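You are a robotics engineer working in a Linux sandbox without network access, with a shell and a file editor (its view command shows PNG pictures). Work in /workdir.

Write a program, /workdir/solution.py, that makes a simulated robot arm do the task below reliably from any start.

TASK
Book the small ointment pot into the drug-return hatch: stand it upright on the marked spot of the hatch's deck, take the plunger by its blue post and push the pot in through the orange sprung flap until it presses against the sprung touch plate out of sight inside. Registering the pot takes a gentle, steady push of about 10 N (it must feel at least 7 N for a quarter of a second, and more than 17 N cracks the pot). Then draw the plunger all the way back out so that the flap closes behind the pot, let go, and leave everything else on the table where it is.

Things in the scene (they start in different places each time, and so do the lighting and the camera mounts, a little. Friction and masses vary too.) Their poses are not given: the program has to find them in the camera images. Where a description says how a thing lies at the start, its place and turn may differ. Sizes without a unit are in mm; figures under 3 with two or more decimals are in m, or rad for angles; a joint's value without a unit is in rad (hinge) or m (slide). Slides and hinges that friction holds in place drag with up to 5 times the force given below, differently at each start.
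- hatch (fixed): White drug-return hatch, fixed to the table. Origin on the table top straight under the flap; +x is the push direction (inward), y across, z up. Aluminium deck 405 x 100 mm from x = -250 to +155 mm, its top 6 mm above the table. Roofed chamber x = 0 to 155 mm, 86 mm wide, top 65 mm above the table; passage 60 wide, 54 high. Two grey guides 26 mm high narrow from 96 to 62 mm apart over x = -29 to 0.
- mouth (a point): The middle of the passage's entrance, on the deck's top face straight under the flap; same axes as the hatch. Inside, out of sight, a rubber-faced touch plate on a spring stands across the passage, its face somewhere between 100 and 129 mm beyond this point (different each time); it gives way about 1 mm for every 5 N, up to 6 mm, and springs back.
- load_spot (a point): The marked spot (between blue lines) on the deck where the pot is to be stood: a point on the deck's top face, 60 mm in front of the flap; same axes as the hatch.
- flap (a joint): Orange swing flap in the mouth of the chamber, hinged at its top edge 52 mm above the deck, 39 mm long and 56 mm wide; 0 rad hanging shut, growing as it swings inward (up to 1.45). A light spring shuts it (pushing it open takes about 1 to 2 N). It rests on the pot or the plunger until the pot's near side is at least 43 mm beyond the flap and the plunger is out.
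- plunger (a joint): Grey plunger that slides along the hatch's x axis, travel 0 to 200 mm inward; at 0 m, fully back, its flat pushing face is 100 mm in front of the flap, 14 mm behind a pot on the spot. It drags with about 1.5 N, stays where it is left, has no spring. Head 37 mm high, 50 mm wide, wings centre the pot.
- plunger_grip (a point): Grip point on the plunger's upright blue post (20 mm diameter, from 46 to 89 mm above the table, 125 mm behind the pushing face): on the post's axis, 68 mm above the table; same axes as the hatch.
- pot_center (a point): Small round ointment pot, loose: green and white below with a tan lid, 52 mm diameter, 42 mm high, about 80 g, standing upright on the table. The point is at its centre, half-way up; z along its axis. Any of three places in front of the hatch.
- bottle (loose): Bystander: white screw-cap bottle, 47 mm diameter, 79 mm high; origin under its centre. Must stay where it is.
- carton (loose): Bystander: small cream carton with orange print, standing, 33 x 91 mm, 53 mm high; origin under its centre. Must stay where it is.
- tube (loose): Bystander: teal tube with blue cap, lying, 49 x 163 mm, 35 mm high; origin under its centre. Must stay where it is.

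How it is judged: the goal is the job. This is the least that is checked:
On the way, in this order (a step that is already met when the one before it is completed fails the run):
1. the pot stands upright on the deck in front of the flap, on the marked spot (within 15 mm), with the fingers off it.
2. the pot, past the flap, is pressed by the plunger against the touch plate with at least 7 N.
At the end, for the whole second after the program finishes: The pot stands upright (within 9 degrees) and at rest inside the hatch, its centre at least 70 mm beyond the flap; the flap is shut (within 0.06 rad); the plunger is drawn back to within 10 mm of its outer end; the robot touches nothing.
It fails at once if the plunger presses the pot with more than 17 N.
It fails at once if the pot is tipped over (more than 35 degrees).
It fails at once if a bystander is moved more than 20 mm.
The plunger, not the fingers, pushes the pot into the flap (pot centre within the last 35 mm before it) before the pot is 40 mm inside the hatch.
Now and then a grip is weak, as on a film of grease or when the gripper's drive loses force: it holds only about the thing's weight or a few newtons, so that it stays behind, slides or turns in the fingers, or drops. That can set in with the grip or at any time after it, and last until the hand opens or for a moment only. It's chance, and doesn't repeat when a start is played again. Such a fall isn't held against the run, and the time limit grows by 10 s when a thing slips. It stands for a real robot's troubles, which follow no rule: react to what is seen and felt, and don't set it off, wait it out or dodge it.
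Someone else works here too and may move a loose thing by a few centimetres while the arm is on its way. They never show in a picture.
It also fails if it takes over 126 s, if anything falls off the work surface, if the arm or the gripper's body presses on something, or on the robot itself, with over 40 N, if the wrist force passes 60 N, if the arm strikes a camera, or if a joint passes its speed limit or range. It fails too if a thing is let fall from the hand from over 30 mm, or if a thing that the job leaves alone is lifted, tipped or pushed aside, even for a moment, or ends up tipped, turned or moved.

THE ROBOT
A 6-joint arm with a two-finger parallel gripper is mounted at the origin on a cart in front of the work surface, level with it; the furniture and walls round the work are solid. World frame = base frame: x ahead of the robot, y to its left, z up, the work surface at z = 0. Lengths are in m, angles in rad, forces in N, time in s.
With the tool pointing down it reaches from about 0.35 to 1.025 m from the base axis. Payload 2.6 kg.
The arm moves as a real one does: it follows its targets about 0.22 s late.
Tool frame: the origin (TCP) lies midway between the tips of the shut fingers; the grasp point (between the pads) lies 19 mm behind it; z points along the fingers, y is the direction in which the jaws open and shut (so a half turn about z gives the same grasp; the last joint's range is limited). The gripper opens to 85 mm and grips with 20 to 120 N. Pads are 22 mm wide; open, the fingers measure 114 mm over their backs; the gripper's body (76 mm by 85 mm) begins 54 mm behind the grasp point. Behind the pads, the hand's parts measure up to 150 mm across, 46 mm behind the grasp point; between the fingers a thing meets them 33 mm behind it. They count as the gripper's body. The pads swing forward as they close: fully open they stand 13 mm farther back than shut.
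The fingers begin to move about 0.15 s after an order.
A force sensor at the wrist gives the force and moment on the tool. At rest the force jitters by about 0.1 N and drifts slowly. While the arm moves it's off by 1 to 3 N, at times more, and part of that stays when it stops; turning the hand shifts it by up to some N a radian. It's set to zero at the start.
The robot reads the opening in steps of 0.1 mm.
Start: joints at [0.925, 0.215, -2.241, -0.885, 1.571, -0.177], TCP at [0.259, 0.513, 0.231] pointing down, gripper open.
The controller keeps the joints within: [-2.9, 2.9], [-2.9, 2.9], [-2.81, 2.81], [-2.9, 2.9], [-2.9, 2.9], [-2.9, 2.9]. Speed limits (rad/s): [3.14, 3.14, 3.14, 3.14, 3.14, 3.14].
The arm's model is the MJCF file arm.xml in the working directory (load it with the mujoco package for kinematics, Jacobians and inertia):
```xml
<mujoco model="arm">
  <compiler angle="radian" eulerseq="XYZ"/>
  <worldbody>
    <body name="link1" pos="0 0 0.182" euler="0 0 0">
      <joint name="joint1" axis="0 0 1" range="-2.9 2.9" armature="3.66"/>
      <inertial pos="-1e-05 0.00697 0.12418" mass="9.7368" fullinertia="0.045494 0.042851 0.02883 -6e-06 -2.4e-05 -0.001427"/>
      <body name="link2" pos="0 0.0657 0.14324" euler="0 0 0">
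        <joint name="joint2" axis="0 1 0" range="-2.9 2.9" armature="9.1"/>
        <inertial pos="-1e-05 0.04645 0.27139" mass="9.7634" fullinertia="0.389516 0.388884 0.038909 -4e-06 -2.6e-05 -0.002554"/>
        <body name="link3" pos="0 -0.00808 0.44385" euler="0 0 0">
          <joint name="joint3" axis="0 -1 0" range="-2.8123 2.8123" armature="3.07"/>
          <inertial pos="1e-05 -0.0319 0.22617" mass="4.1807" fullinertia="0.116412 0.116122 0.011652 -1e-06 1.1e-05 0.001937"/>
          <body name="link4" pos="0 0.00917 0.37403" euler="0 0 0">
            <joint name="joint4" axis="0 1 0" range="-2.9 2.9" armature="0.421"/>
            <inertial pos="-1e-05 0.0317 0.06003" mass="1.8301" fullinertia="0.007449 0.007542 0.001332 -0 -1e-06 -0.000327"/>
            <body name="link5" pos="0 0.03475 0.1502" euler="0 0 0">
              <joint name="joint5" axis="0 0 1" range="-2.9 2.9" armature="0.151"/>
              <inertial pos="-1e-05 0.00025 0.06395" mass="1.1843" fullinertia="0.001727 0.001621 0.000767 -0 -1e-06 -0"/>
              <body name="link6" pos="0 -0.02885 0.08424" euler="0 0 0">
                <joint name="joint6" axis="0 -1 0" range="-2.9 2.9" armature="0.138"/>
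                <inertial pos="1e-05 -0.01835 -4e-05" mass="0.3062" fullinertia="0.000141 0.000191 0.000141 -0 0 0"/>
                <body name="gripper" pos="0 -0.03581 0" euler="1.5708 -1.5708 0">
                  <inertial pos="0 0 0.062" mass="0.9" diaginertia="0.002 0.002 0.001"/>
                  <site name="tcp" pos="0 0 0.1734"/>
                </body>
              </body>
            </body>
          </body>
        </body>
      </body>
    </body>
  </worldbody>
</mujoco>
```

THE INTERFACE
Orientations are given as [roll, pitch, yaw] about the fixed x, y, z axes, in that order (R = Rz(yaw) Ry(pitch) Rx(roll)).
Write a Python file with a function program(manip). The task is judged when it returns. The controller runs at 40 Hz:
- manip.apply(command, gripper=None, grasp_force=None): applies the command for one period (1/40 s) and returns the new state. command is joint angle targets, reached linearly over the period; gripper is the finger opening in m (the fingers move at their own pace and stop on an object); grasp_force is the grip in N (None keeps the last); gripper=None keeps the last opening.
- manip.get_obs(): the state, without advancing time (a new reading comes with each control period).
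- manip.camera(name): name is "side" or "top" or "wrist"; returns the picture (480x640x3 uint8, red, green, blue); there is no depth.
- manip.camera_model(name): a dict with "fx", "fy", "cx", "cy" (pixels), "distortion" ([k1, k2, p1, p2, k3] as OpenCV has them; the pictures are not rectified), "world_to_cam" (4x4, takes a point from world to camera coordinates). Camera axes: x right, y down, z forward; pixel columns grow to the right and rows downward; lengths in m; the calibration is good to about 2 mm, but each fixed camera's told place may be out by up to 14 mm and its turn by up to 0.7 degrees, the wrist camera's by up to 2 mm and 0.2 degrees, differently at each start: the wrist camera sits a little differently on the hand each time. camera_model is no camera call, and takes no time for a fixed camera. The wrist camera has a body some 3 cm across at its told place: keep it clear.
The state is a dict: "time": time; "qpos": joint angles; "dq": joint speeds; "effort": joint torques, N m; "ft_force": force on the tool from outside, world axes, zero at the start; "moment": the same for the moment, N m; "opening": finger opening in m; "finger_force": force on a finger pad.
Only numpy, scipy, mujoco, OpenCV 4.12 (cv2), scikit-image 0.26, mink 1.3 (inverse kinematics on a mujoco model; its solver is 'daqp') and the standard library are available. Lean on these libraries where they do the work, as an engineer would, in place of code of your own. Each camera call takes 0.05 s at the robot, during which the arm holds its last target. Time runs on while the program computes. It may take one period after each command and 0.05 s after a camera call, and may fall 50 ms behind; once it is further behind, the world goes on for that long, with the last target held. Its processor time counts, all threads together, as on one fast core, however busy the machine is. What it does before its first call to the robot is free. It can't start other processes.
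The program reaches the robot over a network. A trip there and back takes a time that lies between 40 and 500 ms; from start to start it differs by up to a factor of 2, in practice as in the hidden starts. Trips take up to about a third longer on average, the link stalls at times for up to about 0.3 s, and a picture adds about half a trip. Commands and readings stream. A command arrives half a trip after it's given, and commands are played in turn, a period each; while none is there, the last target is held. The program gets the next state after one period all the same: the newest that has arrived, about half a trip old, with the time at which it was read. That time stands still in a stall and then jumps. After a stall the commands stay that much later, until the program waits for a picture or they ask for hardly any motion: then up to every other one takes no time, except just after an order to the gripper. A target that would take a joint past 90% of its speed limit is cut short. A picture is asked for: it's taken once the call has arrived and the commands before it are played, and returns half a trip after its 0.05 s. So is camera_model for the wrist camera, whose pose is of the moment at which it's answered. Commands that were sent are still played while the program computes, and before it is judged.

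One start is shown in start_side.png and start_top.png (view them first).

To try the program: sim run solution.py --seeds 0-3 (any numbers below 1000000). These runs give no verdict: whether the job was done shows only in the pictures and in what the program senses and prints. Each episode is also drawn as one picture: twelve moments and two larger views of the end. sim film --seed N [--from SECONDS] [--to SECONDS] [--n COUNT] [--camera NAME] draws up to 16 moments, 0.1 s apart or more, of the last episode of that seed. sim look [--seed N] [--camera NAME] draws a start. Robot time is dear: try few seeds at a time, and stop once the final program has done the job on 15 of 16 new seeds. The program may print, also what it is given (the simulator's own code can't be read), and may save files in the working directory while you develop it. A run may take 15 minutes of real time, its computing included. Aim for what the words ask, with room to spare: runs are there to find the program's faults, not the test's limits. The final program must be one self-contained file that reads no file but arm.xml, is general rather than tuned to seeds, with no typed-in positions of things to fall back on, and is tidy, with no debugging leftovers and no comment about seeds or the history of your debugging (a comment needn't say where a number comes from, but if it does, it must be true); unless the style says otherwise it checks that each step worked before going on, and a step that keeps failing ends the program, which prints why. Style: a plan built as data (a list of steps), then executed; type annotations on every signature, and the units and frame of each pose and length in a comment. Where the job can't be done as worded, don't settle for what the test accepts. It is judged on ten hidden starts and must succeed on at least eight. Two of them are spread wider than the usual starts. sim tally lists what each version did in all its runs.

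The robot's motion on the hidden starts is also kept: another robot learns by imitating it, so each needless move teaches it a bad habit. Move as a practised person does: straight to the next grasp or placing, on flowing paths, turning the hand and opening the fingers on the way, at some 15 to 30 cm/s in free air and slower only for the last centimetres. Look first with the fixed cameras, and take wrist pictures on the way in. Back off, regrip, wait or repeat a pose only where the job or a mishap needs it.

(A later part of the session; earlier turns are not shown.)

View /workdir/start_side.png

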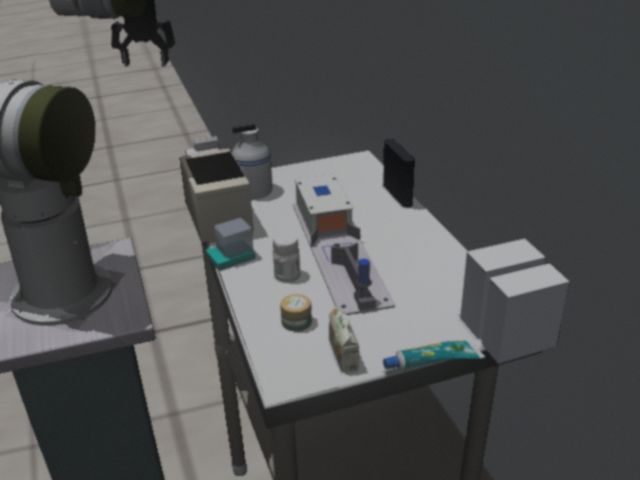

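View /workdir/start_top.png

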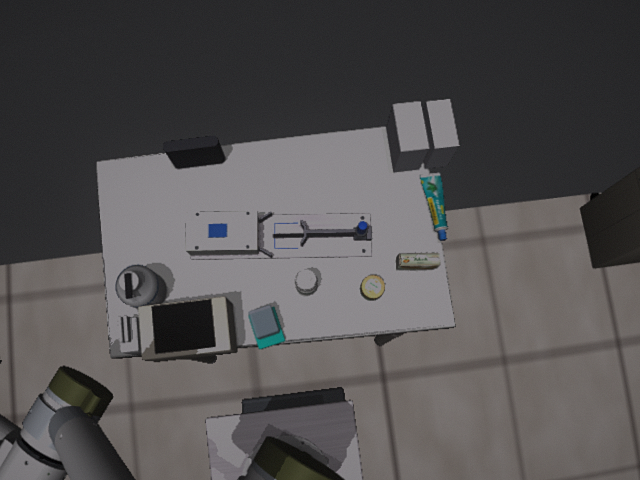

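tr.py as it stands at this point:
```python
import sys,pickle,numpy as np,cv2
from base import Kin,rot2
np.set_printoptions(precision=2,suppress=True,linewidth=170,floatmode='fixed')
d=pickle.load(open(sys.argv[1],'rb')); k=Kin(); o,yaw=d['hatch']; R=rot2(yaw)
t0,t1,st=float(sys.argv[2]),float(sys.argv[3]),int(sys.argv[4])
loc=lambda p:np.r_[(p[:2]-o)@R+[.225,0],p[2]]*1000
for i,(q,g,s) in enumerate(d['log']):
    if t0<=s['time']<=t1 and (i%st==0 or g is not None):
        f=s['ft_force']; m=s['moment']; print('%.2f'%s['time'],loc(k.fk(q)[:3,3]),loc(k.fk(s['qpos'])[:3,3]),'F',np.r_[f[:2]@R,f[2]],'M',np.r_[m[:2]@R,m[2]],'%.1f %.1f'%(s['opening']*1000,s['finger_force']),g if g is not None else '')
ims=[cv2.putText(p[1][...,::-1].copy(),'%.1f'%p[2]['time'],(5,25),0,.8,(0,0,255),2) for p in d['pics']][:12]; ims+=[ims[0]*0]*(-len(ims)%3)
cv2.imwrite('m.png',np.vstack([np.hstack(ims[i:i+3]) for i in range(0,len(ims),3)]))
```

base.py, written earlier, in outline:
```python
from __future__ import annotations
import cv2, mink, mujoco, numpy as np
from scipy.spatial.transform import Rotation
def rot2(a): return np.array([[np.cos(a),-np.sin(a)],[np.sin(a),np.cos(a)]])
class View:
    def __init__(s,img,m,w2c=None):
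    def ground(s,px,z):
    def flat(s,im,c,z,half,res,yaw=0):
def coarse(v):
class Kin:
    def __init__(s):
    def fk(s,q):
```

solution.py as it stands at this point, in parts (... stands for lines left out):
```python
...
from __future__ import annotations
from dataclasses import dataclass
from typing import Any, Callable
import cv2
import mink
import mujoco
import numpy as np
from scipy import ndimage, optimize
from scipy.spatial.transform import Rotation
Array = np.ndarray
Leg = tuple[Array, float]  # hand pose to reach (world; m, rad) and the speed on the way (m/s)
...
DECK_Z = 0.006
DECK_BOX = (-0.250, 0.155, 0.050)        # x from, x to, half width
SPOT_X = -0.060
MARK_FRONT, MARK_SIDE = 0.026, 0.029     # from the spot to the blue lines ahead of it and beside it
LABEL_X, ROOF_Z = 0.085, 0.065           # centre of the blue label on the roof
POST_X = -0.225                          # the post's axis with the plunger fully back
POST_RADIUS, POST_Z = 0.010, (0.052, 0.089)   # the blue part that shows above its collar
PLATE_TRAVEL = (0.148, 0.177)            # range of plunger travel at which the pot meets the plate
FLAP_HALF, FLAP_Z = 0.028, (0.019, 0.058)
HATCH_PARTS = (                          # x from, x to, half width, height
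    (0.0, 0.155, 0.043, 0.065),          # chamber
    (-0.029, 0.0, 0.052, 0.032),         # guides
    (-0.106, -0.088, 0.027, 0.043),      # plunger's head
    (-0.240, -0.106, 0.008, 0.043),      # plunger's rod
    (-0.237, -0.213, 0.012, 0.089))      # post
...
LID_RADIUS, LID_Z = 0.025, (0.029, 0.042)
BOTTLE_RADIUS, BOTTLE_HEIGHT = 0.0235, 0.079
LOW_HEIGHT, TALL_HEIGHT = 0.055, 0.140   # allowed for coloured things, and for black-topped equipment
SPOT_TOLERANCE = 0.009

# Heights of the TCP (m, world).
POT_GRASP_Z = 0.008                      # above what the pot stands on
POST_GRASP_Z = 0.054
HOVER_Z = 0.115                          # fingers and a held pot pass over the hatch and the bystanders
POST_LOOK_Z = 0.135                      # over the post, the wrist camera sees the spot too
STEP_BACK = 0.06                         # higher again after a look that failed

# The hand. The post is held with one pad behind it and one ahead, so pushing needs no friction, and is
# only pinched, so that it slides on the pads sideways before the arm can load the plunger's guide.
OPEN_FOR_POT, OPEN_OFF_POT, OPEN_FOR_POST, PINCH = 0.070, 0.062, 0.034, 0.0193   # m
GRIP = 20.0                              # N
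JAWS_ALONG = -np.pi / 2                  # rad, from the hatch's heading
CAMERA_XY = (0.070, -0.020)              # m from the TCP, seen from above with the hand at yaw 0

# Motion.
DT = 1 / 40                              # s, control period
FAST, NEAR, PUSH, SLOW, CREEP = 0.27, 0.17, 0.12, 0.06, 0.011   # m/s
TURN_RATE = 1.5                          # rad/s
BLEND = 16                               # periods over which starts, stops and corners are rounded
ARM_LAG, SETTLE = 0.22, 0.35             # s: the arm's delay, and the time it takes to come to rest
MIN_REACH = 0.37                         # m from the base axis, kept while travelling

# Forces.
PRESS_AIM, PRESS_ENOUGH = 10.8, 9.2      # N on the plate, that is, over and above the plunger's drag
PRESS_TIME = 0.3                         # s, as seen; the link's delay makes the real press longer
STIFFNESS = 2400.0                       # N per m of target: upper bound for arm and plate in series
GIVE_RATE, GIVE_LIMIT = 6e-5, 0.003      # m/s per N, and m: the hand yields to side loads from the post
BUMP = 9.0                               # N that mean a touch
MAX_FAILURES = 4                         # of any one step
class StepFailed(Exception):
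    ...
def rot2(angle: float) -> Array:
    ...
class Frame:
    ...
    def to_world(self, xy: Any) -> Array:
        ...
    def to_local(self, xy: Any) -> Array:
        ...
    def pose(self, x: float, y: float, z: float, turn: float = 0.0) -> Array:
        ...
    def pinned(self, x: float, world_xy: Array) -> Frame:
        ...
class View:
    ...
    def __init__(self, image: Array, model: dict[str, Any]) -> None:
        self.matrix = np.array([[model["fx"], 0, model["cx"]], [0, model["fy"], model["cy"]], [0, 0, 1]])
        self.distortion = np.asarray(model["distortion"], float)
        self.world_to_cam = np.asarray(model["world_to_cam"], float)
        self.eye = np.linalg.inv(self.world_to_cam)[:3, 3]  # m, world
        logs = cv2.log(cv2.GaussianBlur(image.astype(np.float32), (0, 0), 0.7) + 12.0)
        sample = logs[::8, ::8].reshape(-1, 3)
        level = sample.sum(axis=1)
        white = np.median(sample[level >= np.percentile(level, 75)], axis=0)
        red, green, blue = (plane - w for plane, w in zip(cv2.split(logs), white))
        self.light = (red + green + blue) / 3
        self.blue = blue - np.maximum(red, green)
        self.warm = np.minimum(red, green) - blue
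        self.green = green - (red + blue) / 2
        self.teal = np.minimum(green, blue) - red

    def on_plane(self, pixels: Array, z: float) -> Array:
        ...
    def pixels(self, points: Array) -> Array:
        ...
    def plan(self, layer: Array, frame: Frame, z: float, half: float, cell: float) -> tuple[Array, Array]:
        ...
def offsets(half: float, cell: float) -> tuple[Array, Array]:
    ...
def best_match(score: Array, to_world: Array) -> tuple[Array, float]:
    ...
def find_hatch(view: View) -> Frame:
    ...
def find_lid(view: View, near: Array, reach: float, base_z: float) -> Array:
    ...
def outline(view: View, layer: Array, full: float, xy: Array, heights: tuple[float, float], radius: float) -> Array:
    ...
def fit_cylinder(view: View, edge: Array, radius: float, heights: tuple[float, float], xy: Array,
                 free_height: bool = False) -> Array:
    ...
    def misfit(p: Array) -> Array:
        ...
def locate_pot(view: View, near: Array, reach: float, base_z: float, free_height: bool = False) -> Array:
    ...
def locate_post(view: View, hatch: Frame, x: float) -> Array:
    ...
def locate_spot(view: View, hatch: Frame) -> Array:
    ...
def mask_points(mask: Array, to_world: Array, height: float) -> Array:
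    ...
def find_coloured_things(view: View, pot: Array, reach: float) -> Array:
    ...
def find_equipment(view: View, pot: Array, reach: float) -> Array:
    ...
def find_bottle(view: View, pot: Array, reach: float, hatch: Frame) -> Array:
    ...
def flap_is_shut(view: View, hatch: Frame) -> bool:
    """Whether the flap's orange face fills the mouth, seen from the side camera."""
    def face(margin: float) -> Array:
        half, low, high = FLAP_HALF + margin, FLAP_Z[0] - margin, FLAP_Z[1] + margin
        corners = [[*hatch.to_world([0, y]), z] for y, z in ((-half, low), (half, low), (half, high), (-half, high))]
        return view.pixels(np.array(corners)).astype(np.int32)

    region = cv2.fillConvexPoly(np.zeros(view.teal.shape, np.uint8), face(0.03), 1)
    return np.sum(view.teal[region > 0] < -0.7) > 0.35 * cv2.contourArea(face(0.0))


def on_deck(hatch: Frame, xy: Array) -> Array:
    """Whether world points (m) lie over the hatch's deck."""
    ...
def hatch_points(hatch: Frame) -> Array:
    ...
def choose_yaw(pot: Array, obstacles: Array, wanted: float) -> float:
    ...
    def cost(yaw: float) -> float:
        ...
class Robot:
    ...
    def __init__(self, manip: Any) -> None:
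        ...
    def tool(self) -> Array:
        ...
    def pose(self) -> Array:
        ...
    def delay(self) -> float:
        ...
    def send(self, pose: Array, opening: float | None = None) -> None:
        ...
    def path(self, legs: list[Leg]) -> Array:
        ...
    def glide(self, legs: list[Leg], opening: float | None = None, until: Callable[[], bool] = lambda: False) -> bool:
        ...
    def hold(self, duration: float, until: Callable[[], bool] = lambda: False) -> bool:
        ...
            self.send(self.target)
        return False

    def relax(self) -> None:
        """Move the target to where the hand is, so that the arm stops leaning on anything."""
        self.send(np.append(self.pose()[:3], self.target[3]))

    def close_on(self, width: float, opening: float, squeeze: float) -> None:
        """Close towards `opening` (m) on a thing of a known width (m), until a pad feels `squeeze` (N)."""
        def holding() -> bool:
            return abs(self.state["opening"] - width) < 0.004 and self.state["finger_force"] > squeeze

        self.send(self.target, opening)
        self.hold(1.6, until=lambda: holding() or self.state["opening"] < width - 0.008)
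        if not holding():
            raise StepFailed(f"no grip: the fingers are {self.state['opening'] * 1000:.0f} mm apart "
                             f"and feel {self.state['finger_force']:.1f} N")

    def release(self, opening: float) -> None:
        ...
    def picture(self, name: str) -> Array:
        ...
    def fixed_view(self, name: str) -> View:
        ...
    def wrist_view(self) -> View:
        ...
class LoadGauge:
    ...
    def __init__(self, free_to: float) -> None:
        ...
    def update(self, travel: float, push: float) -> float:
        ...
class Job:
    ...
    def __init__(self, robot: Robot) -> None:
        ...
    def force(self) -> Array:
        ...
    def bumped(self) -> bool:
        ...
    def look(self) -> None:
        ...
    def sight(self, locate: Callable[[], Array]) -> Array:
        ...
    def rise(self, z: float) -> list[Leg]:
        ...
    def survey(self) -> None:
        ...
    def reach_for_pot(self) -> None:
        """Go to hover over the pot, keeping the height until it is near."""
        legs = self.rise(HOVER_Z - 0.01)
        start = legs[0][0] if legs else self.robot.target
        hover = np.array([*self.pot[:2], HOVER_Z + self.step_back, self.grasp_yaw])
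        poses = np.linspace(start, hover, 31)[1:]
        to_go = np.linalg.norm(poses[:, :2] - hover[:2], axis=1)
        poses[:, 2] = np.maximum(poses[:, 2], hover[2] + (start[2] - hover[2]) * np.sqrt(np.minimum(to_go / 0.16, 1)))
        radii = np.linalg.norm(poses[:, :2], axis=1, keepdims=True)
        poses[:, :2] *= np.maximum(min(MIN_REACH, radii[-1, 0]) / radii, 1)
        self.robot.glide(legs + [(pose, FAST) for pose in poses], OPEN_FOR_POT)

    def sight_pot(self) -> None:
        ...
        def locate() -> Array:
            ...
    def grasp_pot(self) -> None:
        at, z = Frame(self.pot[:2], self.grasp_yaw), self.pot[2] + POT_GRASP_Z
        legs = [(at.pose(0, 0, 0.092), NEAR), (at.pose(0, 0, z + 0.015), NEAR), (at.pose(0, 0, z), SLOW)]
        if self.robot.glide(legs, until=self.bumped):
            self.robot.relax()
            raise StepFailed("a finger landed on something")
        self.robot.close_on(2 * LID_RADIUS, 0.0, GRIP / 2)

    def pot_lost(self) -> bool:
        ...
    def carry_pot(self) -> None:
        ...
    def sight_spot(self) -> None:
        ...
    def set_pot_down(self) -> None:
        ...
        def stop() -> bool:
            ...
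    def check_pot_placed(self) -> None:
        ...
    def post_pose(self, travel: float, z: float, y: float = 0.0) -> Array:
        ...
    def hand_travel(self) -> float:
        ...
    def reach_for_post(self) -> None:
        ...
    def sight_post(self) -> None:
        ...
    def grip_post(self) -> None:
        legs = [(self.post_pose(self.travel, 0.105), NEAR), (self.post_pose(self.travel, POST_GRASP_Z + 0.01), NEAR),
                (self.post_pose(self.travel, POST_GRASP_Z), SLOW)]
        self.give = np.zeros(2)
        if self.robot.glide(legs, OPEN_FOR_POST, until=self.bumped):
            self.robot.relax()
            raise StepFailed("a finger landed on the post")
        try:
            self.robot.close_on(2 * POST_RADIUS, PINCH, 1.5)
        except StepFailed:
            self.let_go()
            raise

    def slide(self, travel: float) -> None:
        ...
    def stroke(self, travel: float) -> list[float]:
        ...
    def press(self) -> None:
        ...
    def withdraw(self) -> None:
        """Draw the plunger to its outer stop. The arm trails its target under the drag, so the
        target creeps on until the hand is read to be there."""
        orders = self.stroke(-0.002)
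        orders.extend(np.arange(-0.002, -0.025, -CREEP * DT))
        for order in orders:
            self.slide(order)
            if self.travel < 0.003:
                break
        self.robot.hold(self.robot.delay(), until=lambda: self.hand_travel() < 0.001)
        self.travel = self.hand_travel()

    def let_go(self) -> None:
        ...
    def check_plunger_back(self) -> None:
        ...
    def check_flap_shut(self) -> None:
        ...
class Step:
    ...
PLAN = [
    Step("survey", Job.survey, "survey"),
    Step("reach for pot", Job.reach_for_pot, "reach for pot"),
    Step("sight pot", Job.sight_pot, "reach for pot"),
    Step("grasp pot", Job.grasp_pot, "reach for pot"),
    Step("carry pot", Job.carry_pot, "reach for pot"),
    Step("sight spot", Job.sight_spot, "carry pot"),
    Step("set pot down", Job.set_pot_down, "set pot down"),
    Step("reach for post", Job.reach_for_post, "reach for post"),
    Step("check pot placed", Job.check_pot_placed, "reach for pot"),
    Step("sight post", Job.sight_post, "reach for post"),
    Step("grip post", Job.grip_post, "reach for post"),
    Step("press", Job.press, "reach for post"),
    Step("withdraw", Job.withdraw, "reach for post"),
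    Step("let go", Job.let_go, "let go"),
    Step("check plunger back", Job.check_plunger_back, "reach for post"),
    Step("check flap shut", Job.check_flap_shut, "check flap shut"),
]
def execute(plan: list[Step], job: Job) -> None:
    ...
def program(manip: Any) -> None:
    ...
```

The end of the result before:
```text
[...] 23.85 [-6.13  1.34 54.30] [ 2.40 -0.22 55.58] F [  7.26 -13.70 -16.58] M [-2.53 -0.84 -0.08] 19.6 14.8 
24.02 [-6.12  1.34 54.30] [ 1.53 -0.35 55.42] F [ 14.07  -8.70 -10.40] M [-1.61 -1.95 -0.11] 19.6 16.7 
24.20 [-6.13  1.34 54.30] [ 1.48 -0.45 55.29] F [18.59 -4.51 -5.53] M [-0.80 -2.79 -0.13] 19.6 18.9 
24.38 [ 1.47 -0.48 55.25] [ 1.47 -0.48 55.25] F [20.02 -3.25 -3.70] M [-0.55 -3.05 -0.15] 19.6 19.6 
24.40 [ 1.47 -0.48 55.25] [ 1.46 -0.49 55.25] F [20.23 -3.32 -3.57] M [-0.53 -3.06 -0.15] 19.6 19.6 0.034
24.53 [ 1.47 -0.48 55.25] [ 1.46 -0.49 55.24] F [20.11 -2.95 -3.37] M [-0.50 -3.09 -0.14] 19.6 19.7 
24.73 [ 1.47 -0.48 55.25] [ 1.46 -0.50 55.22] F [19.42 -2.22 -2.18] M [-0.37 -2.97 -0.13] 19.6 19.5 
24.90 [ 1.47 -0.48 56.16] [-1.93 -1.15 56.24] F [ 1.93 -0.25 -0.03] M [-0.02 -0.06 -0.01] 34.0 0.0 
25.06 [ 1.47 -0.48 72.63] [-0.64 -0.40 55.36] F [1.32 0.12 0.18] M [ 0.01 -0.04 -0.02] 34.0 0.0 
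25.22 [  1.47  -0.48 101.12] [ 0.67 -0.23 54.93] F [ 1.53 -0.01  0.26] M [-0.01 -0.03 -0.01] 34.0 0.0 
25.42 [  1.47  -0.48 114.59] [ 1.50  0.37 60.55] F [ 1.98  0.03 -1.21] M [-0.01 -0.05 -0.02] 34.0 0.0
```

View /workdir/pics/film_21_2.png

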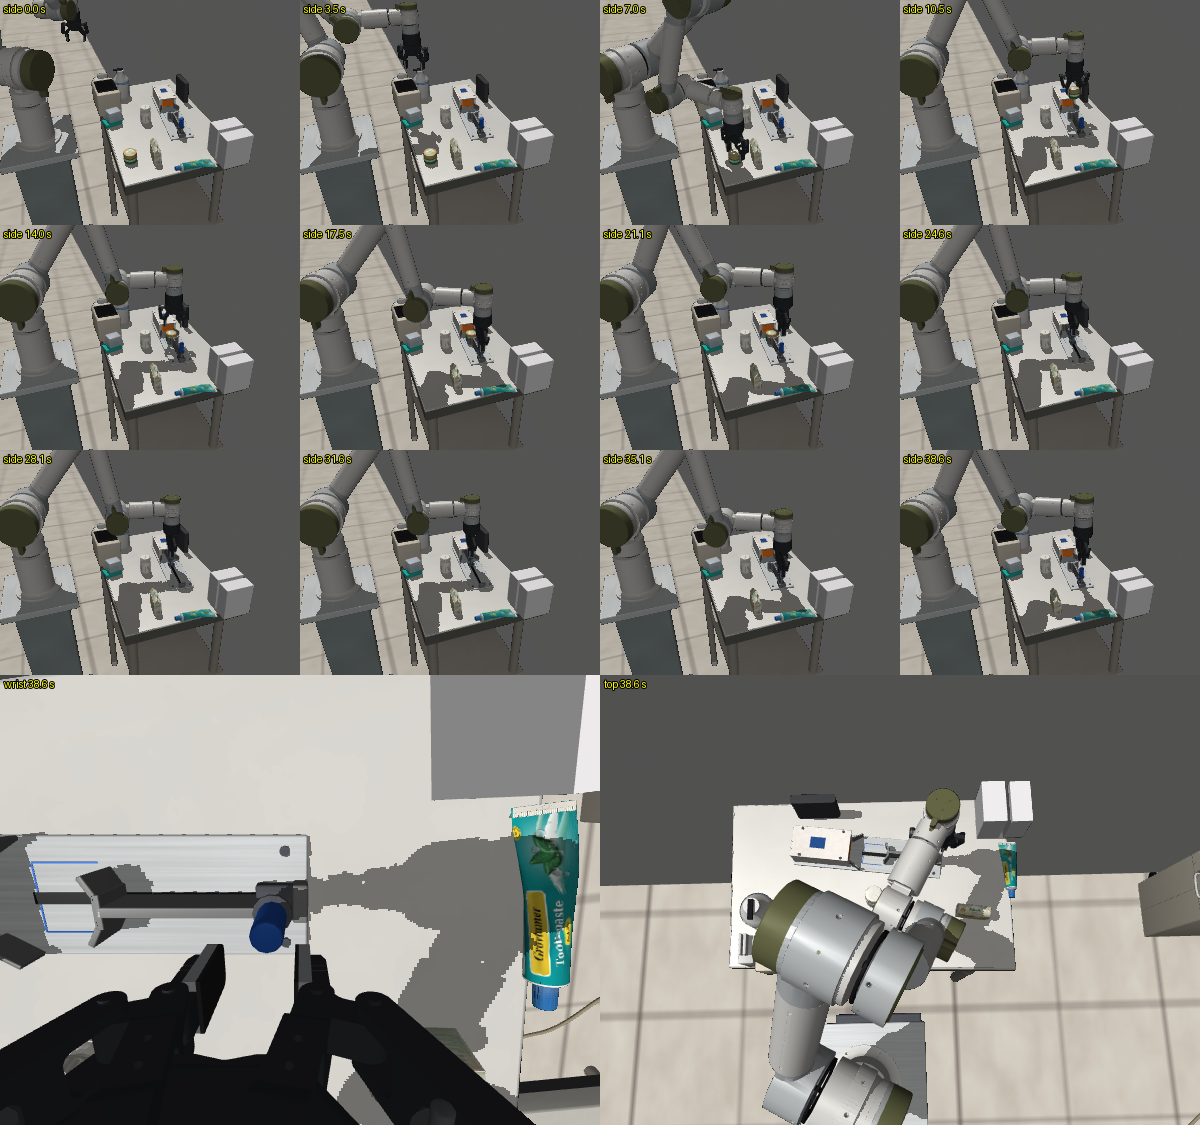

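```bash
cd /workdir; python - <<'E'
s=open('/workdir/solution.py').read()
def rep(a,b):
    global s
    assert s.count(a)==1,(a,s.count(a)); s=s.replace(a,b)
rep("0.034, 0.0193 ","0.034, 0.01965")
rep("0.22, 0.35 ","0.22, 0.42 ")
rep('''    def close_on(self, width: float, opening: float, squeeze: float) -> None:
        """Close towards `opening` (m) on a thing of a known width (m), until a pad feels `squeeze` (N)."""
        def holding() -> bool:
            return abs(self.state["opening"] - width) < 0.004 and''','''    def close_on(self, width: float, opening: float, squeeze: float) -> None:
        """Close towards `opening` (m) on a thing of a known width (m), until a pad feels `squeeze` (N)."""
        def holding() -> bool:
            return abs(self.state["opening"] / width - 1) < 0.07 and''')
rep("PINCH, 1.5)","PINCH, 1.0)")
rep('''        orders = self.stroke(-0.002)
        orders.extend(np.arange(-0.002, -0.025, -CREEP * DT))''','''        orders = self.stroke(0.0)
        orders.extend(np.arange(0.0, -0.02, -CREEP / 2 * DT))''')
open('/workdir/solution.py','w').write(s)
E
cat solution.py rec.py > dev.py; sim run dev.py --seeds 6-9 | tee out.txt | grep -v drawn;  python tr.py $(grep -o 'data/run.*' out.txt | head -1) 14 33 8
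```

```text
seed 6: ran (33.85 s, 0.07 s of it while the program computed)
  peaks (forces smoothed over 0.04 s; joint_speed as a share of its limit): {'wrist_N': 19.73, 'joint_speed': 0.39}
  printed:
      0.2 survey (array([ 0.4252, -0.2734,  0.    ]), np.float64(1.55), Frame(origin=array([0.5456, 0.0309]), yaw=np.float64(1.549285987502398)))
      4.3 sight pot (array([ 0.4262, -0.2702,  0.    ]), np.float64(1.2))
      10.3 sight spot [ 0.0011 -0.0019 -0.0058]
      15.0 check pot placed [-0.0616 -0.0005]
      15.0 grip post (np.float64(0.00038065983611060283), 0.6384849999999999)
    Pot registered: 9.9 N on the plate at 181 mm of travel.
      26.2 withdraw 0.0009977871356252055
      30.0 check plunger back 0.0008712020803605947
    Done: the pot is booked in, the plunger is back and the flap is shut.
    data/run_19221598452.pkl
seed 7: ran (33.32 s, 0.09 s of it while the program computed)
  peaks (forces smoothed over 0.04 s; joint_speed as a share of its limit): {'wrist_N': 19.21, 'joint_speed': 0.39}
  printed:
      0.3 survey (array([ 0.4344, -0.2286,  0.    ]), np.float64(1.49), Frame(origin=array([0.5989, 0.0937]), yaw=np.float64(1.4923663176165243)))
      4.3 sight pot (array([ 0.4308, -0.2306,  0.    ]), np.float64(1.49))
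      10.4 sight spot [ 0.0009 -0.0007 -0.0066]
      15.2 check pot placed [-0.0627 -0.0005]
      15.2 grip post (np.float64(0.0012715976159510534), 0.6576133333333333)
    Pot registered: 9.4 N on the plate at 161 mm of travel.
      23.2 withdraw 0.00147055441511168
      27.4 check plunger back 0.0016506031736540638
    'check flap shut' failed at 29.9 s: the flap is not seen to be shut. Resuming at 'check flap shut'.
    'check flap shut' failed at 30.5 s: the flap is not seen to be shut. Resuming at 'check flap shut'.
    'check flap shut' failed at 31.1 s: the flap is not seen to be shut. Resuming at 'check flap shut'.
    Giving up: 'check flap shut' failed 4 times, last because the flap is not seen to be shut.
    data/run_19221795090.pkl
seed 8: ran (33.24 s, 0.07 s of it while the program computed)
  peaks (forces smoothed over 0.04 s; joint_speed as a share of its limit): {'wrist_N': 24.17, 'joint_speed': 0.4}; upsets: ['pot was moved 16 mm at 4.9 s']
  printed:
      0.2 survey (array([ 0.3393, -0.3628,  0.    ]), np.float64(1.56), Frame(origin=array([0.6099, 0.0795]), yaw=np.float64(1.651947300615912)))
      4.6 sight pot (array([ 0.3511, -0.3436,  0.    ]), np.float64(1.56))
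      10.9 sight spot [ 0.0021 -0.0005 -0.0068]
      15.5 check pot placed [-0.0623 -0.0006]
      15.5 grip post (np.float64(0.0009530469436004607), 0.5713633333333334)
    Pot registered: 10.2 N on the plate at 177 mm of travel.
      25.6 withdraw 0.001095296477095109
      29.6 check plunger back 0.0008713959551646666
    Done: the pot is booked in, the plunger is back and the flap is shut.
    data/run_19219344141.pkl
seed 9: ran (33.69 s, 0.09 s of it while the program computed)
  peaks (forces smoothed over 0.04 s; joint_speed as a share of its limit): {'wrist_N': 25.91, 'joint_speed': 0.41}; upsets: ['pot was moved 22 mm at 4.0 s']
  printed:
      0.3 survey (array([ 0.4625, -0.0452,  0.    ]), np.float64(1.65), Frame(origin=array([ 0.6418, -0.0015]), yaw=np.float64(1.6452722269573035)))
      3.8 sight pot (array([ 0.4319, -0.0596,  0.    ]), np.float64(1.65))
      9.8 sight spot [ 0.0005 -0.002  -0.0069]
      14.6 check pot placed [-0.0601 -0.002 ]
      14.6 grip post (np.float64(-8.231163961375243e-05), 0.6927650000000001)
    Pot registered: 9.7 N on the plate at 172 mm of travel.
      25.6 withdraw 0.0009694897707759609
      29.7 check plunger back 0.0003818932656581009
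    Done: the pot is booked in, the plunger is back and the flap is shut.
    data/run_19223362216.pkl
4 run
14.07 [ -0.41  -1.90 135.00] [ 51.84  -1.46 115.91] F [-0.54  0.10 -0.06] M [-0.01  0.02  0.01] 62.0 0.0 
14.28 [ -0.41  -1.90 135.00] [ 22.07  -1.70 126.89] F [-1.91 -0.49  0.78] M [-0.02  0.06  0.03] 62.0 0.0 
14.98 [ -0.41  -1.89 134.98] [  0.01  -1.81 134.81] F [-1.19 -0.73  0.18] M [-0.01  0.04  0.05] 62.0 0.0 0.034
15.10 [ -0.40  -1.81 134.10] [ -0.27  -1.82 134.91] F [-0.94 -0.82  0.20] M [-0.02  0.04  0.05] 62.0 0.0 
15.28 [ -0.14  -0.05 113.72] [ -0.41  -1.85 134.97] F [-1.00 -0.73  0.22] M [-0.01  0.05  0.05] 62.0 0.0 
15.47 [-0.00  0.93 80.22] [ -0.44  -1.87 134.99] F [-1.02 -0.82  0.50] M [-0.02  0.05  0.04] 62.0 0.0 
15.63 [ 0.00  0.93 58.32] [ -0.59  -2.12 135.05] F [-1.03 -0.41  0.28] M [0.04 0.03 0.04] 43.8 0.0 
15.90 [ 0.00  0.93 54.02] [ -1.87  -3.06 110.33] F [-1.03 -0.81 -0.52] M [-0.01  0.04  0.04] 34.0 0.0 
15.96 [ 0.00  0.93 54.00] [ -1.90  -2.80 101.37] F [-1.49 -0.63  0.42] M [-0.01  0.05  0.05] 34.0 0.0 0.01965
16.07 [-0.00  0.93 54.00] [-1.78 -2.15 84.35] F [-0.83 -0.26  0.05] M [-0.00  0.05  0.04] 34.0 0.0 
16.23 [-0.00  0.93 54.00] [-1.22 -0.89 64.80] F [-1.45 -0.86  0.22] M [0.00 0.05 0.05] 34.0 0.0 
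16.48 [-0.00  0.93 54.00] [-0.69 -0.05 55.94] F [-1.05 -0.77  0.11] M [-0.03  0.05  0.06] 32.6 0.0 
16.69 [ 1.27  0.93 54.03] [ 0.95 -0.09 55.21] F [6.95 1.34 7.80] M [ 0.47 -1.59  0.07] 19.8 8.0 
16.89 [18.01  0.94 54.09] [ 0.94 -0.11 55.20] F [7.73 2.25 8.74] M [ 0.62 -1.70  0.07] 19.8 8.1 
17.05 [42.00  0.95 54.16] [ 0.95 -0.11 55.23] F [6.53 2.50 7.88] M [ 0.64 -1.42  0.06] 19.8 7.7 
17.29 [66.00  0.96 54.21] [ 1.10  0.06 55.50] F [-6.24 -5.06 -2.94] M [-0.94  0.91  0.04] 19.8 6.9 
17.48 [90.00  0.92 54.20] [10.60 -0.09 55.45] F [-7.98 -6.36 -0.79] M [-1.00  1.14  0.09] 19.8 7.3 
17.69 [114.00   0.88  54.20] [26.55 -0.38 55.35] F [-7.97 -4.40  2.82] M [-0.77  1.21  0.11] 19.8 7.8 
17.83 [136.41   0.86  54.24] [42.24 -0.67 55.25] F [-8.01 -4.04  6.99] M [-0.59  1.19  0.10] 19.8 8.3 
18.08 [142.99   0.84  54.31] [71.03 -1.14 55.17] F [-9.65 -3.80  9.76] M [-0.58  1.46  0.09] 19.8 9.3 
18.29 [144.93   0.83  54.41] [96.31 -1.57 55.11] F [-8.61 -3.65 12.62] M [-0.46  1.27  0.08] 19.8 9.4 
18.50 [146.50   0.82  54.55] [120.75  -1.96  55.08] F [-7.92 -3.62 14.33] M [-0.58  1.25  0.07] 19.8 9.4 
18.67 [146.78   0.79  54.68] [133.24  -2.14  55.08] F [-7.92 -5.05 13.36] M [-0.78  1.21  0.07] 19.8 9.2 
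18.88 [148.88   0.76  54.82] [138.39  -2.22  55.08] F [-8.11 -5.16 13.32] M [-0.86  1.22  0.07] 19.8 9.2 
19.08 [150.53   0.72  54.93] [140.67  -2.21  55.16] F [-7.92 -7.08  9.91] M [-1.21  1.23  0.07] 19.8 8.7 
19.30 [151.00   0.66  55.01] [142.14  -2.21  55.20] F [-7.55 -8.48  7.52] M [-1.38  1.22  0.08] 19.8 8.4 
19.50 [152.83   0.58  55.06] [143.82  -2.22  55.23] F [-7.67 -8.78  5.83] M [-1.51  1.24  0.08] 19.8 8.2 
19.69 [154.20   0.50  55.10] [145.45  -2.24  55.25] F [-7.92 -9.07  4.92] M [-1.59  1.24  0.09] 19.8 8.1 
19.90 [155.49   0.42  55.13] [146.36  -2.26  55.26] F [-7.78 -9.02  4.46] M [-1.57  1.25  0.08] 19.8 8.0 
20.09 [156.98   0.35  55.15] [147.71  -2.29  55.27] F [-7.52 -8.59  3.85] M [-1.48  1.22  0.06] 19.8 8.0 
20.15 [157.91   0.27  55.17] [148.07  -2.30  55.27] F [-7.22 -8.49  4.28] M [-1.44  1.23  0.07] 19.8 8.0 
20.48 [159.56   0.21  55.20] [150.33  -2.35  55.27] F [-7.62 -7.56  4.12] M [-1.30  1.23  0.07] 19.8 8.0 
20.68 [160.47   0.15  55.22] [150.95  -2.36  55.26] F [-8.03 -7.12  4.12] M [-1.26  1.24  0.08] 19.8 8.0 
20.89 [162.28   0.10  55.24] [152.49  -2.40  55.27] F [-8.10 -6.75  4.18] M [-1.17  1.22  0.08] 19.8 8.1 
21.07 [163.09   0.05  55.26] [154.06  -2.43  55.26] F [-8.00 -6.62  3.67] M [-1.09  1.22  0.07] 19.8 8.1 
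21.29 [164.53  -0.00  55.28] [155.68  -2.47  55.26] F [-7.73 -6.32  3.99] M [-1.01  1.22  0.08] 19.8 8.1 
21.48 [166.19  -0.04  55.31] [156.99  -2.49  55.26] F [-7.74 -5.56  4.41] M [-0.94  1.23  0.07] 19.8 8.1 
21.67 [167.25  -0.08  55.33] [158.33  -2.51  55.27] F [-7.62 -6.13  4.03] M [-1.01  1.23  0.08] 19.8 8.0 
21.90 [168.93  -0.14  55.35] [159.97  -2.52  55.28] F [-7.43 -6.76  3.63] M [-1.16  1.23  0.07] 19.8 8.0 
22.10 [170.26  -0.19  55.36] [161.36  -2.54  55.28] F [-7.28 -6.36  3.24] M [-1.12  1.22  0.06] 19.8 8.0 
22.30 [171.45  -0.23  55.37] [162.53  -2.57  55.28] F [-7.51 -6.33  3.30] M [-1.10  1.23  0.07] 19.8 8.0 
22.47 [172.80  -0.28  55.38] [163.78  -2.59  55.28] F [-7.70 -6.40  2.95] M [-1.08  1.22  0.07] 19.8 7.9 
22.70 [174.21  -0.32  55.39] [165.42  -2.62  55.28] F [-7.47 -6.22  2.76] M [-1.07  1.20  0.06] 19.8 7.9 
22.88 [175.59  -0.37  55.39] [166.52  -2.64  55.28] F [-7.56 -6.04  3.10] M [-1.04  1.22  0.06] 19.8 7.9 
23.10 [176.76  -0.41  55.40] [167.95  -2.66  55.28] F [-8.02 -6.26  3.27] M [-1.03  1.23  0.08] 19.8 7.9 
23.30 [177.94  -0.45  55.41] [169.66  -2.69  55.29] F [-8.01 -5.79  3.12] M [-1.02  1.24  0.08] 19.8 7.9 
23.47 [179.45  -0.50  55.42] [170.61  -2.71  55.29] F [-7.94 -6.30  3.18] M [-1.03  1.24  0.08] 19.8 7.9 
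23.63 [180.60  -0.54  55.43] [171.61  -2.72  55.29] F [-7.83 -6.21  3.04] M [-1.03  1.25  0.07] 19.8 7.9 
23.89 [182.21  -0.59  55.44] [173.27  -2.75  55.29] F [-7.90 -6.59  2.16] M [-1.07  1.23  0.08] 19.8 7.9 
24.09 [183.81  -0.64  55.44] [174.69  -2.77  55.29] F [-8.41 -6.69  2.26] M [-1.09  1.25  0.09] 19.8 7.9 
24.30 [185.12  -0.69  55.44] [175.92  -2.78  55.30] F [-8.15 -7.05  2.12] M [-1.13  1.23  0.09] 19.8 7.8 
24.48 [185.70  -0.74  55.44] [177.22  -2.80  55.30] F [-8.29 -6.63  2.10] M [-1.16  1.25  0.09] 19.8 7.8 
24.70 [187.27  -0.79  55.44] [178.57  -2.81  55.32] F [-10.19  -7.22   1.61] M [-1.21  1.60  0.09] 19.8 8.2 
24.90 [187.78  -0.85  55.44] [178.96  -2.81  55.33] F [-11.55  -7.54   1.25] M [-1.29  1.86  0.10] 19.8 8.7 
25.10 [187.96  -0.91  55.44] [179.40  -2.80  55.35] F [-13.16  -8.58   0.78] M [-1.38  2.16  0.11] 19.8 9.5 
25.27 [188.95  -0.99  55.44] [179.77  -2.79  55.37] F [-14.69  -8.65   0.45] M [-1.48  2.40  0.11] 19.8 10.2 
25.49 [188.93  -1.06  55.44] [180.05  -2.78  55.38] F [-15.70  -9.06  -0.18] M [-1.55  2.58  0.12] 19.8 10.8 
25.70 [189.04  -1.14  55.44] [180.22  -2.78  55.39] F [-15.99  -9.25  -0.19] M [-1.59  2.71  0.13] 19.8 11.2 
25.87 [189.00  -1.23  55.44] [180.49  -2.77  55.40] F [-17.54  -9.87  -0.96] M [-1.67  2.89  0.14] 19.8 11.8 
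26.01 [189.62  -1.32  55.44] [180.49  -2.77  55.40] F [-17.29  -9.85  -1.02] M [-1.68  2.89  0.14] 19.8 11.8 
26.25 [188.16  -1.41  55.44] [180.61  -2.77  55.41] F [-17.75 -10.01  -1.14] M [-1.70  2.96  0.13] 19.8 12.0 
26.49 [171.42  -1.50  55.44] [180.61  -2.77  55.41] F [-17.87  -9.95  -0.89] M [-1.69  2.95  0.14] 19.8 11.9 
26.70 [147.43  -1.59  55.44] [180.74  -2.76  55.40] F [-18.35 -10.42  -0.42] M [-1.78  3.06  0.14] 19.8 12.2 
26.88 [123.44  -1.68  55.44] [180.68  -2.78  55.33] F [-10.49  -9.87   0.71] M [-1.65  1.63  0.12] 19.8 9.5 
27.06 [99.44 -1.74 55.46] [173.46  -2.74  55.08] F [ 6.24 -6.53  5.56] M [-1.06 -1.11 -0.04] 19.8 8.4 
27.30 [75.44 -1.80 55.51] [148.26  -2.30  55.04] F [ 5.67 -7.94  8.10] M [-1.34 -1.09 -0.05] 19.8 8.6 
27.48 [51.44 -1.85 55.59] [128.03  -2.05  54.98] F [ 5.27 -4.62  9.84] M [-0.70 -1.06 -0.00] 19.8 8.7 
27.70 [27.45 -1.86 55.70] [102.52  -1.71  54.94] F [ 5.19 -0.47 12.27] M [-0.01 -1.03 -0.01] 19.8 8.8 
27.89 [ 5.53 -1.86 55.83] [79.83 -1.39 54.91] F [ 5.02  2.07 13.99] M [ 0.47 -1.17  0.01] 19.8 8.9 
28.08 [ 0.00 -1.85 55.96] [56.94 -1.04 54.92] F [ 6.08  3.31 13.39] M [ 0.75 -1.19  0.03] 19.8 8.8 
28.30 [-0.82 -1.82 56.07] [31.50 -0.63 54.99] F [5.26 3.06 9.83] M [ 0.80 -1.13  0.04] 19.8 8.6 
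28.50 [-1.92 -1.80 56.14] [12.38 -0.28 55.10] F [4.89 2.53 3.87] M [ 0.52 -1.05  0.07] 19.8 8.2 
28.69 [-3.02 -1.80 56.14] [ 5.18 -0.12 55.14] F [4.99 1.26 1.01] M [ 0.27 -1.00  0.05] 19.8 8.2 
28.88 [-4.12 -1.80 56.14] [ 3.29 -0.09 55.14] F [4.64 1.03 1.08] M [ 0.24 -0.98  0.06] 19.8 8.2 
29.10 [-4.40 -1.80 56.14] [ 1.95 -0.06 55.15] F [4.85 0.64 0.61] M [ 0.21 -0.99  0.06] 19.8 8.2 
29.30 [-4.40 -1.80 56.14] [ 1.04 -0.05 55.13] F [6.16 1.38 1.42] M [ 0.27 -1.20  0.05] 19.8 8.5 
29.50 [ 1.00 -0.08 55.08] [ 1.00 -0.08 55.08] F [9.18 2.27 3.38] M [ 0.47 -1.76  0.05] 19.8 9.4 
29.52 [ 1.00 -0.08 55.08] [ 0.99 -0.08 55.07] F [9.38 2.25 3.48] M [ 0.47 -1.79  0.05] 19.8 9.4 0.034
29.70 [ 1.00 -0.08 55.08] [ 0.99 -0.09 55.06] F [9.83 2.44 3.88] M [ 0.52 -1.87  0.06] 19.8 9.6 
29.89 [ 1.00 -0.08 55.08] [ 0.99 -0.09 55.06] F [9.78 2.37 3.94] M [ 0.53 -1.87  0.05] 19.8 9.6 
30.07 [ 1.00 -0.08 55.10] [-0.92 -0.22 55.46] F [-0.18 -1.77 -0.33] M [-0.12 -0.04  0.03] 25.7 0.0 
30.27 [ 1.00 -0.08 65.38] [-1.08 -0.11 55.48] F [-1.81 -0.77  0.18] M [-0.00  0.10  0.05] 34.0 0.0 
30.48 [ 1.00 -0.08 97.23] [ 0.42 -0.07 55.15] F [-0.92 -0.91  0.18] M [-0.02  0.03  0.05] 34.0 0.0 
30.70 [  1.00  -0.08 114.57] [ 0.94  0.02 55.05] F [-0.93 -0.72  0.03] M [-0.02  0.04  0.04] 34.0 0.0 
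30.84 [  1.00  -0.08 115.00] [ 1.60  1.17 58.91] F [-1.03 -1.16 -1.44] M [-0.01  0.04  0.05] 34.0 0.0 
31.06 [  1.00  -0.08 115.00] [ 1.05 -0.25 87.72] F [-1.39 -0.94  0.70] M [-0.01  0.04  0.04] 34.0 0.0
```

```bash
cd /workdir; python tr.py data/run_19221795090.pkl 0 0 8
```

View /workdir/m.png

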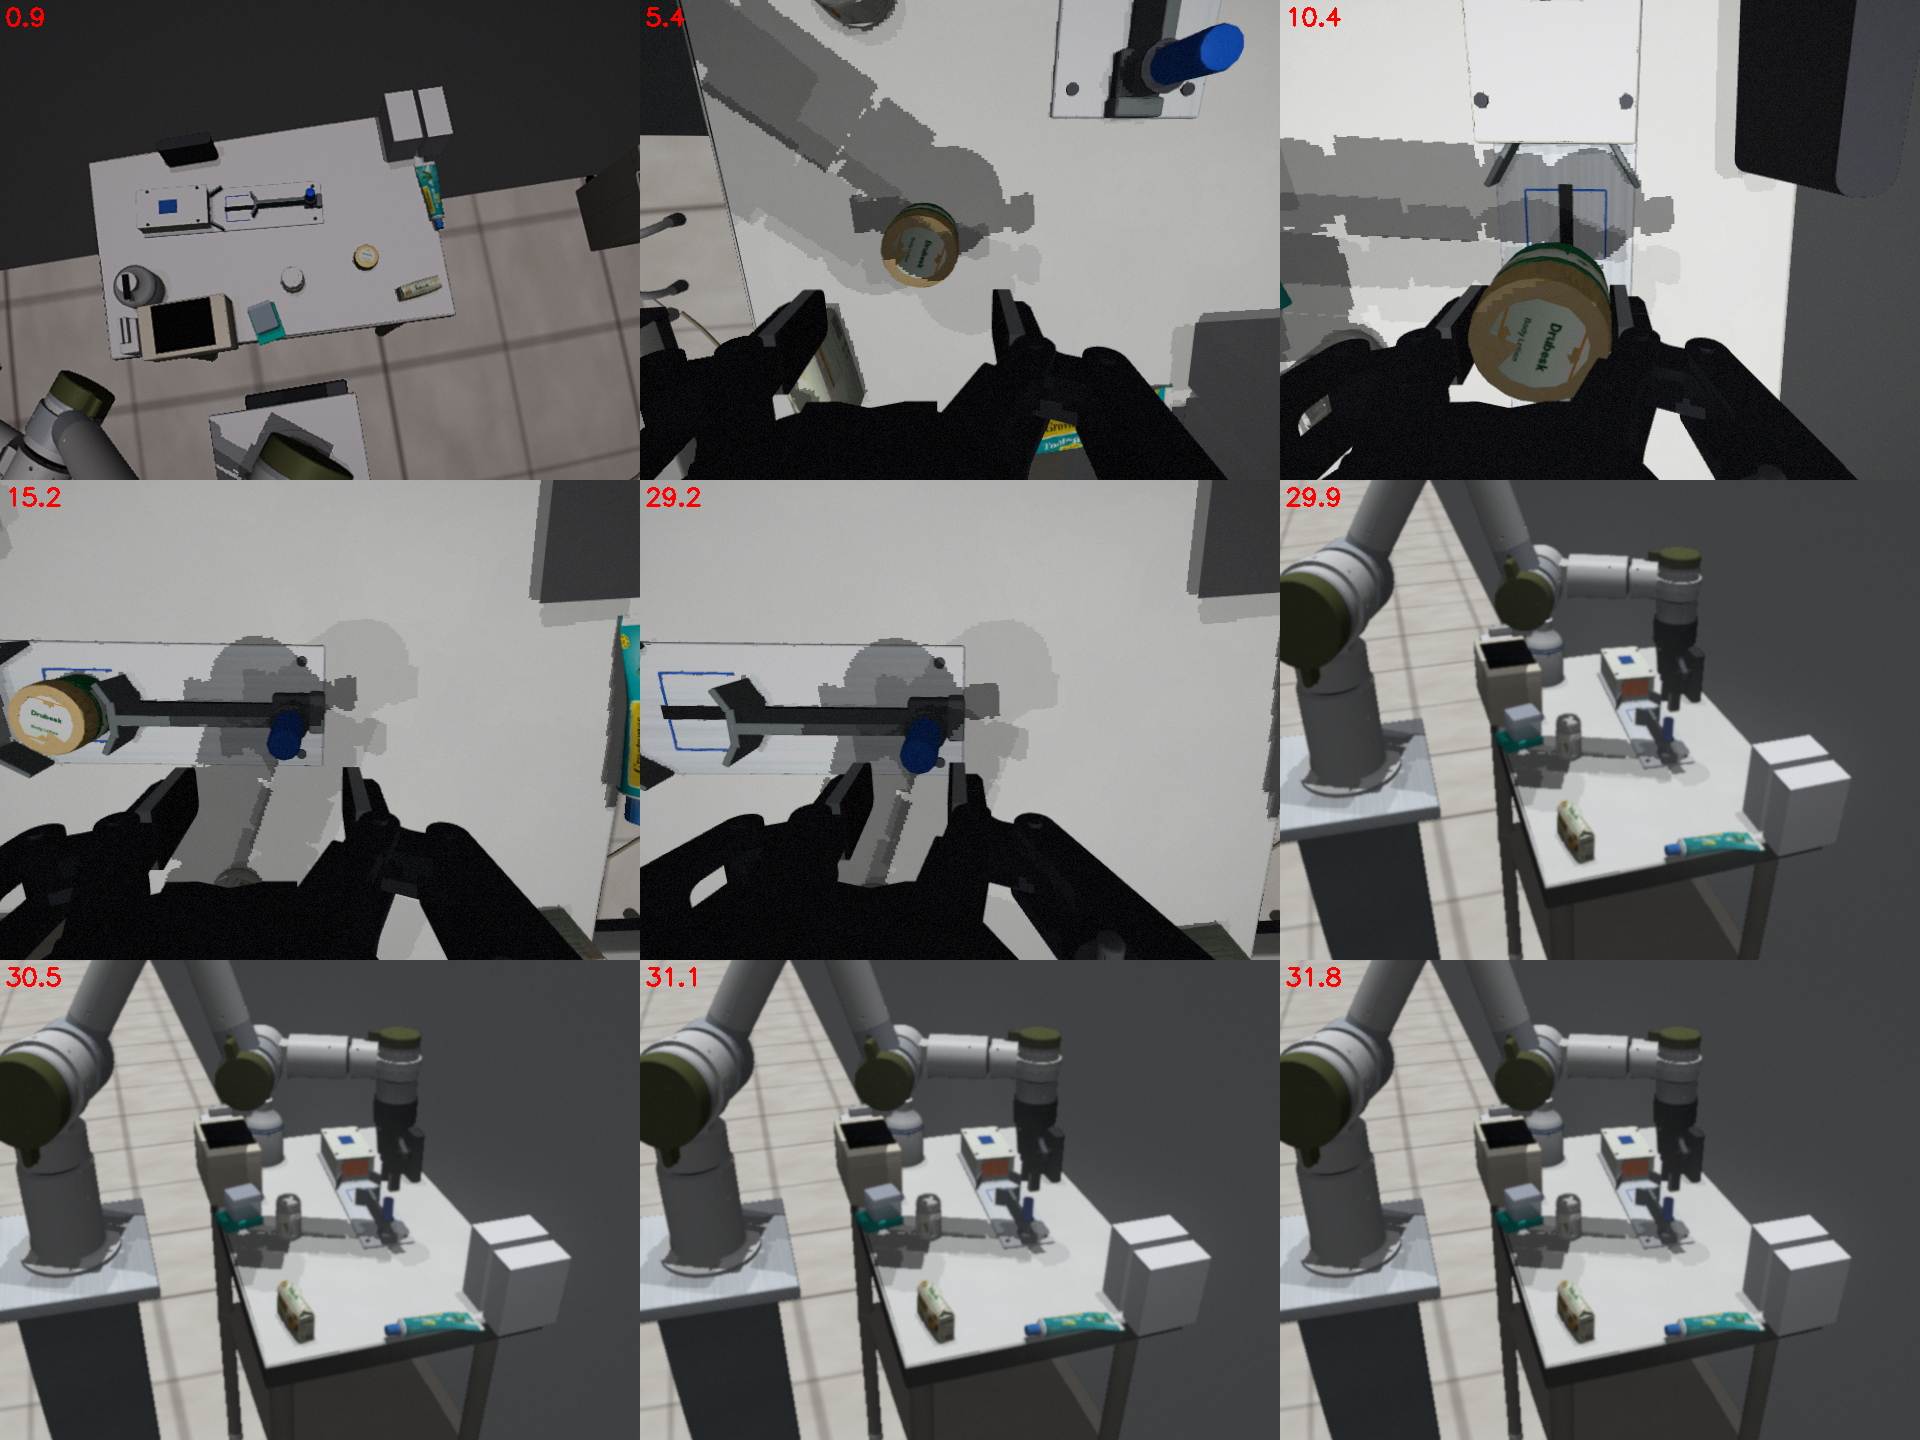

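```bash
cd /workdir; python - <<'E'
s=open('/workdir/solution.py').read()
def rep(a,b):
    global s
    assert s.count(a)==1,(a,s.count(a)); s=s.replace(a,b)
rep("        self.teal = ","        self.red = red - np.maximum(green, blue)\n        self.teal = ")
rep("view.teal.shape","view.red.shape"); rep("view.teal[region > 0] < -0.7","view.red[region > 0] > 0.28")
open('/workdir/solution.py','w').write(s)
import pickle,numpy as np,glob
from base import Kin
k=Kin()
for f,t,p in (('run_19117693918',4.6,(.35,-.28)),('run_18689652794',4.6,(.35,-.28)),(sorted(glob.glob('data/ex*'))[2][5:-4],4.1,(.35,-.28)),('run_19108465509',3.6,(.32,-.295)),('run_19219344141',4.9,(.345,-.355)),('run_19223362216',4.0,(.45,-.05))):
    d=pickle.load(open(f'data/{f}.pkl','rb'))
    for dt in(-.05,.05):
        s=min((l[2] for l in d['log']),key=lambda s:abs(s['time']-t-dt)); x=k.fk(s['qpos'])[:3,3]; print(f,round(s['time'],2),x.round(3),'xy',np.linalg.norm(x[:2]-p).round(3),'3d',np.linalg.norm(x-[*p,.021]).round(3))
E
```

```text
run_19117693918 4.54 [ 0.339 -0.206  0.194] xy 0.074 3d 0.188
run_19117693918 4.64 [ 0.341 -0.229  0.179] xy 0.052 3d 0.167
run_18689652794 4.55 [ 0.34  -0.217  0.187] xy 0.064 3d 0.177
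run_18689652794 4.65 [ 0.342 -0.238  0.17 ] xy 0.043 3d 0.155
ex_1799217577097455180 4.06 [ 0.335 -0.188  0.179] xy 0.093 3d 0.183
ex_1799217577097455180 4.14 [ 0.338 -0.208  0.169] xy 0.073 3d 0.165
run_19108465509 3.55 [ 0.359 -0.097  0.234] xy 0.202 3d 0.294
run_19108465509 3.66 [ 0.349 -0.124  0.234] xy 0.173 3d 0.274
run_19219344141 4.85 [ 0.335 -0.306  0.185] xy 0.05 3d 0.171
run_19219344141 4.95 [ 0.337 -0.327  0.168] xy 0.029 3d 0.15
run_19223362216 3.94 [0.448 0.006 0.186] xy 0.056 3d 0.174
run_19223362216 4.04 [ 0.455 -0.012  0.169] xy 0.038 3d 0.153
```

```bash
cd /workdir; python - <<'E'
s=open('/workdir/solution.py').read()
def rep(a,b):
    global s
    assert s.count(a)==1,(a,s.count(a)); s=s.replace(a,b)
rep("POST_LOOK_Z = 0.135 ","POT_LOOK_Z = 0.102                       # as late a look as clears the bottle and the post\nPOST_LOOK_Z = 0.135 ")
rep("self.rise(HOVER_Z - 0.01)","self.rise(POT_LOOK_Z)")
rep("[*self.pot[:2], HOVER_Z + self.step_back","[*self.pot[:2], POT_LOOK_Z + self.step_back")
rep("at.pose(0, 0, 0.092)","at.pose(0, 0, BOTTLE_HEIGHT + 0.008)")
open('/workdir/solution.py','w').write(s)
E
cat solution.py rec.py > dev.py; for s in 17 54 67 81; do sim run dev.py --seeds $s | grep -v "1 run"; done
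```

```text
seed 17: ran (30.39 s, 0.06 s of it while the program computed)
  peaks (forces smoothed over 0.04 s; joint_speed as a share of its limit): {'wrist_N': 19.08, 'joint_speed': 0.44}
  printed:
      0.2 survey (array([ 0.4918, -0.0622,  0.    ]), np.float64(0.84), Frame(origin=array([ 0.5997, -0.0332]), yaw=np.float64(1.5359386208620853)))
      3.7 sight pot (array([ 0.5083, -0.0699,  0.    ]), np.float64(0.58))
      9.3 sight spot [ 0.0006 -0.0008 -0.0067]
      14.0 check pot placed [-0.0634 -0.0023]
      14.0 grip post (np.float64(0.0004708707925103195), 0.6608716666666667)
    Pot registered: 9.6 N on the plate at 158 mm of travel.
      22.6 withdraw 0.001036873109024089
      26.5 check plunger back 0.0008282391242661336
    Done: the pot is booked in, the plunger is back and the flap is shut.
    data/run_19315580630.pkl
seed 17 drawn, picture: /workdir/pics/film_26_17.png
seed 54: ran (30.21 s, 0.07 s of it while the program computed)
  peaks (forces smoothed over 0.04 s; joint_speed as a share of its limit): {'wrist_N': 17.1, 'joint_speed': 0.45}; upsets: ['pot was moved 30 mm at 3.5 s']
  printed:
      0.2 survey (array([0.4788, 0.0631, 0.    ]), np.float64(0.13), Frame(origin=array([0.598 , 0.1757]), yaw=np.float64(1.612114523603251)))
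      3.4 sight pot (array([0.4493, 0.0491, 0.    ]), np.float64(-0.57))
      10.3 sight spot [ 0.0005 -0.0001 -0.0091]
      15.0 check pot placed [-0.0636 -0.0022]
      15.0 grip post (np.float64(0.0010609268564045482), 0.6992050000000003)
    Pot registered: 10.1 N on the plate at 155 mm of travel.
      22.2 withdraw 0.0013502642613231475
      26.2 check plunger back 0.0010543856916107597
    Done: the pot is booked in, the plunger is back and the flap is shut.
    data/run_19354043115.pkl
seed 54 drawn, picture: /workdir/pics/film_27_54.png
seed 67: ran (32.66 s, 0.08 s of it while the program computed)
  peaks (forces smoothed over 0.04 s; joint_speed as a share of its limit): {'wrist_N': 18.06, 'joint_speed': 0.4}
  printed:
      0.2 survey (array([ 0.4399, -0.3554,  0.    ]), np.float64(1.77), Frame(origin=array([ 0.5167, -0.0314]), yaw=np.float64(1.5080354112533902)))
      4.7 sight pot (array([ 0.4315, -0.3592,  0.    ]), np.float64(1.68))
      10.5 sight spot [ 0.0005 -0.0022 -0.0083]
      15.2 check pot placed [-0.061  -0.0006]
      15.2 grip post (np.float64(0.0006064889961865105), 0.6320833333333337)
    Pot registered: 10.2 N on the plate at 169 mm of travel.
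      24.7 withdraw 0.0008853828922666396
      28.7 check plunger back 0.00035923595805675834
    Done: the pot is booked in, the plunger is back and the flap is shut.
    data/run_19393660705.pkl
seed 67 drawn, picture: /workdir/pics/film_28_67.png
seed 81: ran (27.47 s, 0.06 s of it while the program computed)
  peaks (forces smoothed over 0.04 s; joint_speed as a share of its limit): {'wrist_N': 19.44, 'joint_speed': 0.44}
  printed:
      0.1 survey (array([ 0.4684, -0.07  ,  0.    ]), np.float64(0.39), Frame(origin=array([0.5902, 0.0161]), yaw=np.float64(1.607933874145209)))
      3.4 sight pot (array([ 0.4913, -0.0721,  0.    ]), np.float64(0.3))
      8.7 sight spot [ 0.0007 -0.002  -0.0066]
      13.2 check pot placed [-0.0629 -0.0022]
      13.2 grip post (np.float64(0.00028476827476184297), 0.5075000000000002)
    Pot registered: 9.6 N on the plate at 165 mm of travel.
      21.0 withdraw 0.0009135038485511282
      24.0 check plunger back 0.0008386967901660436
    Done: the pot is booked in, the plunger is back and the flap is shut.
    data/run_19428477651.pkl
seed 81 drawn, picture: /workdir/pics/film_29_81.png
```

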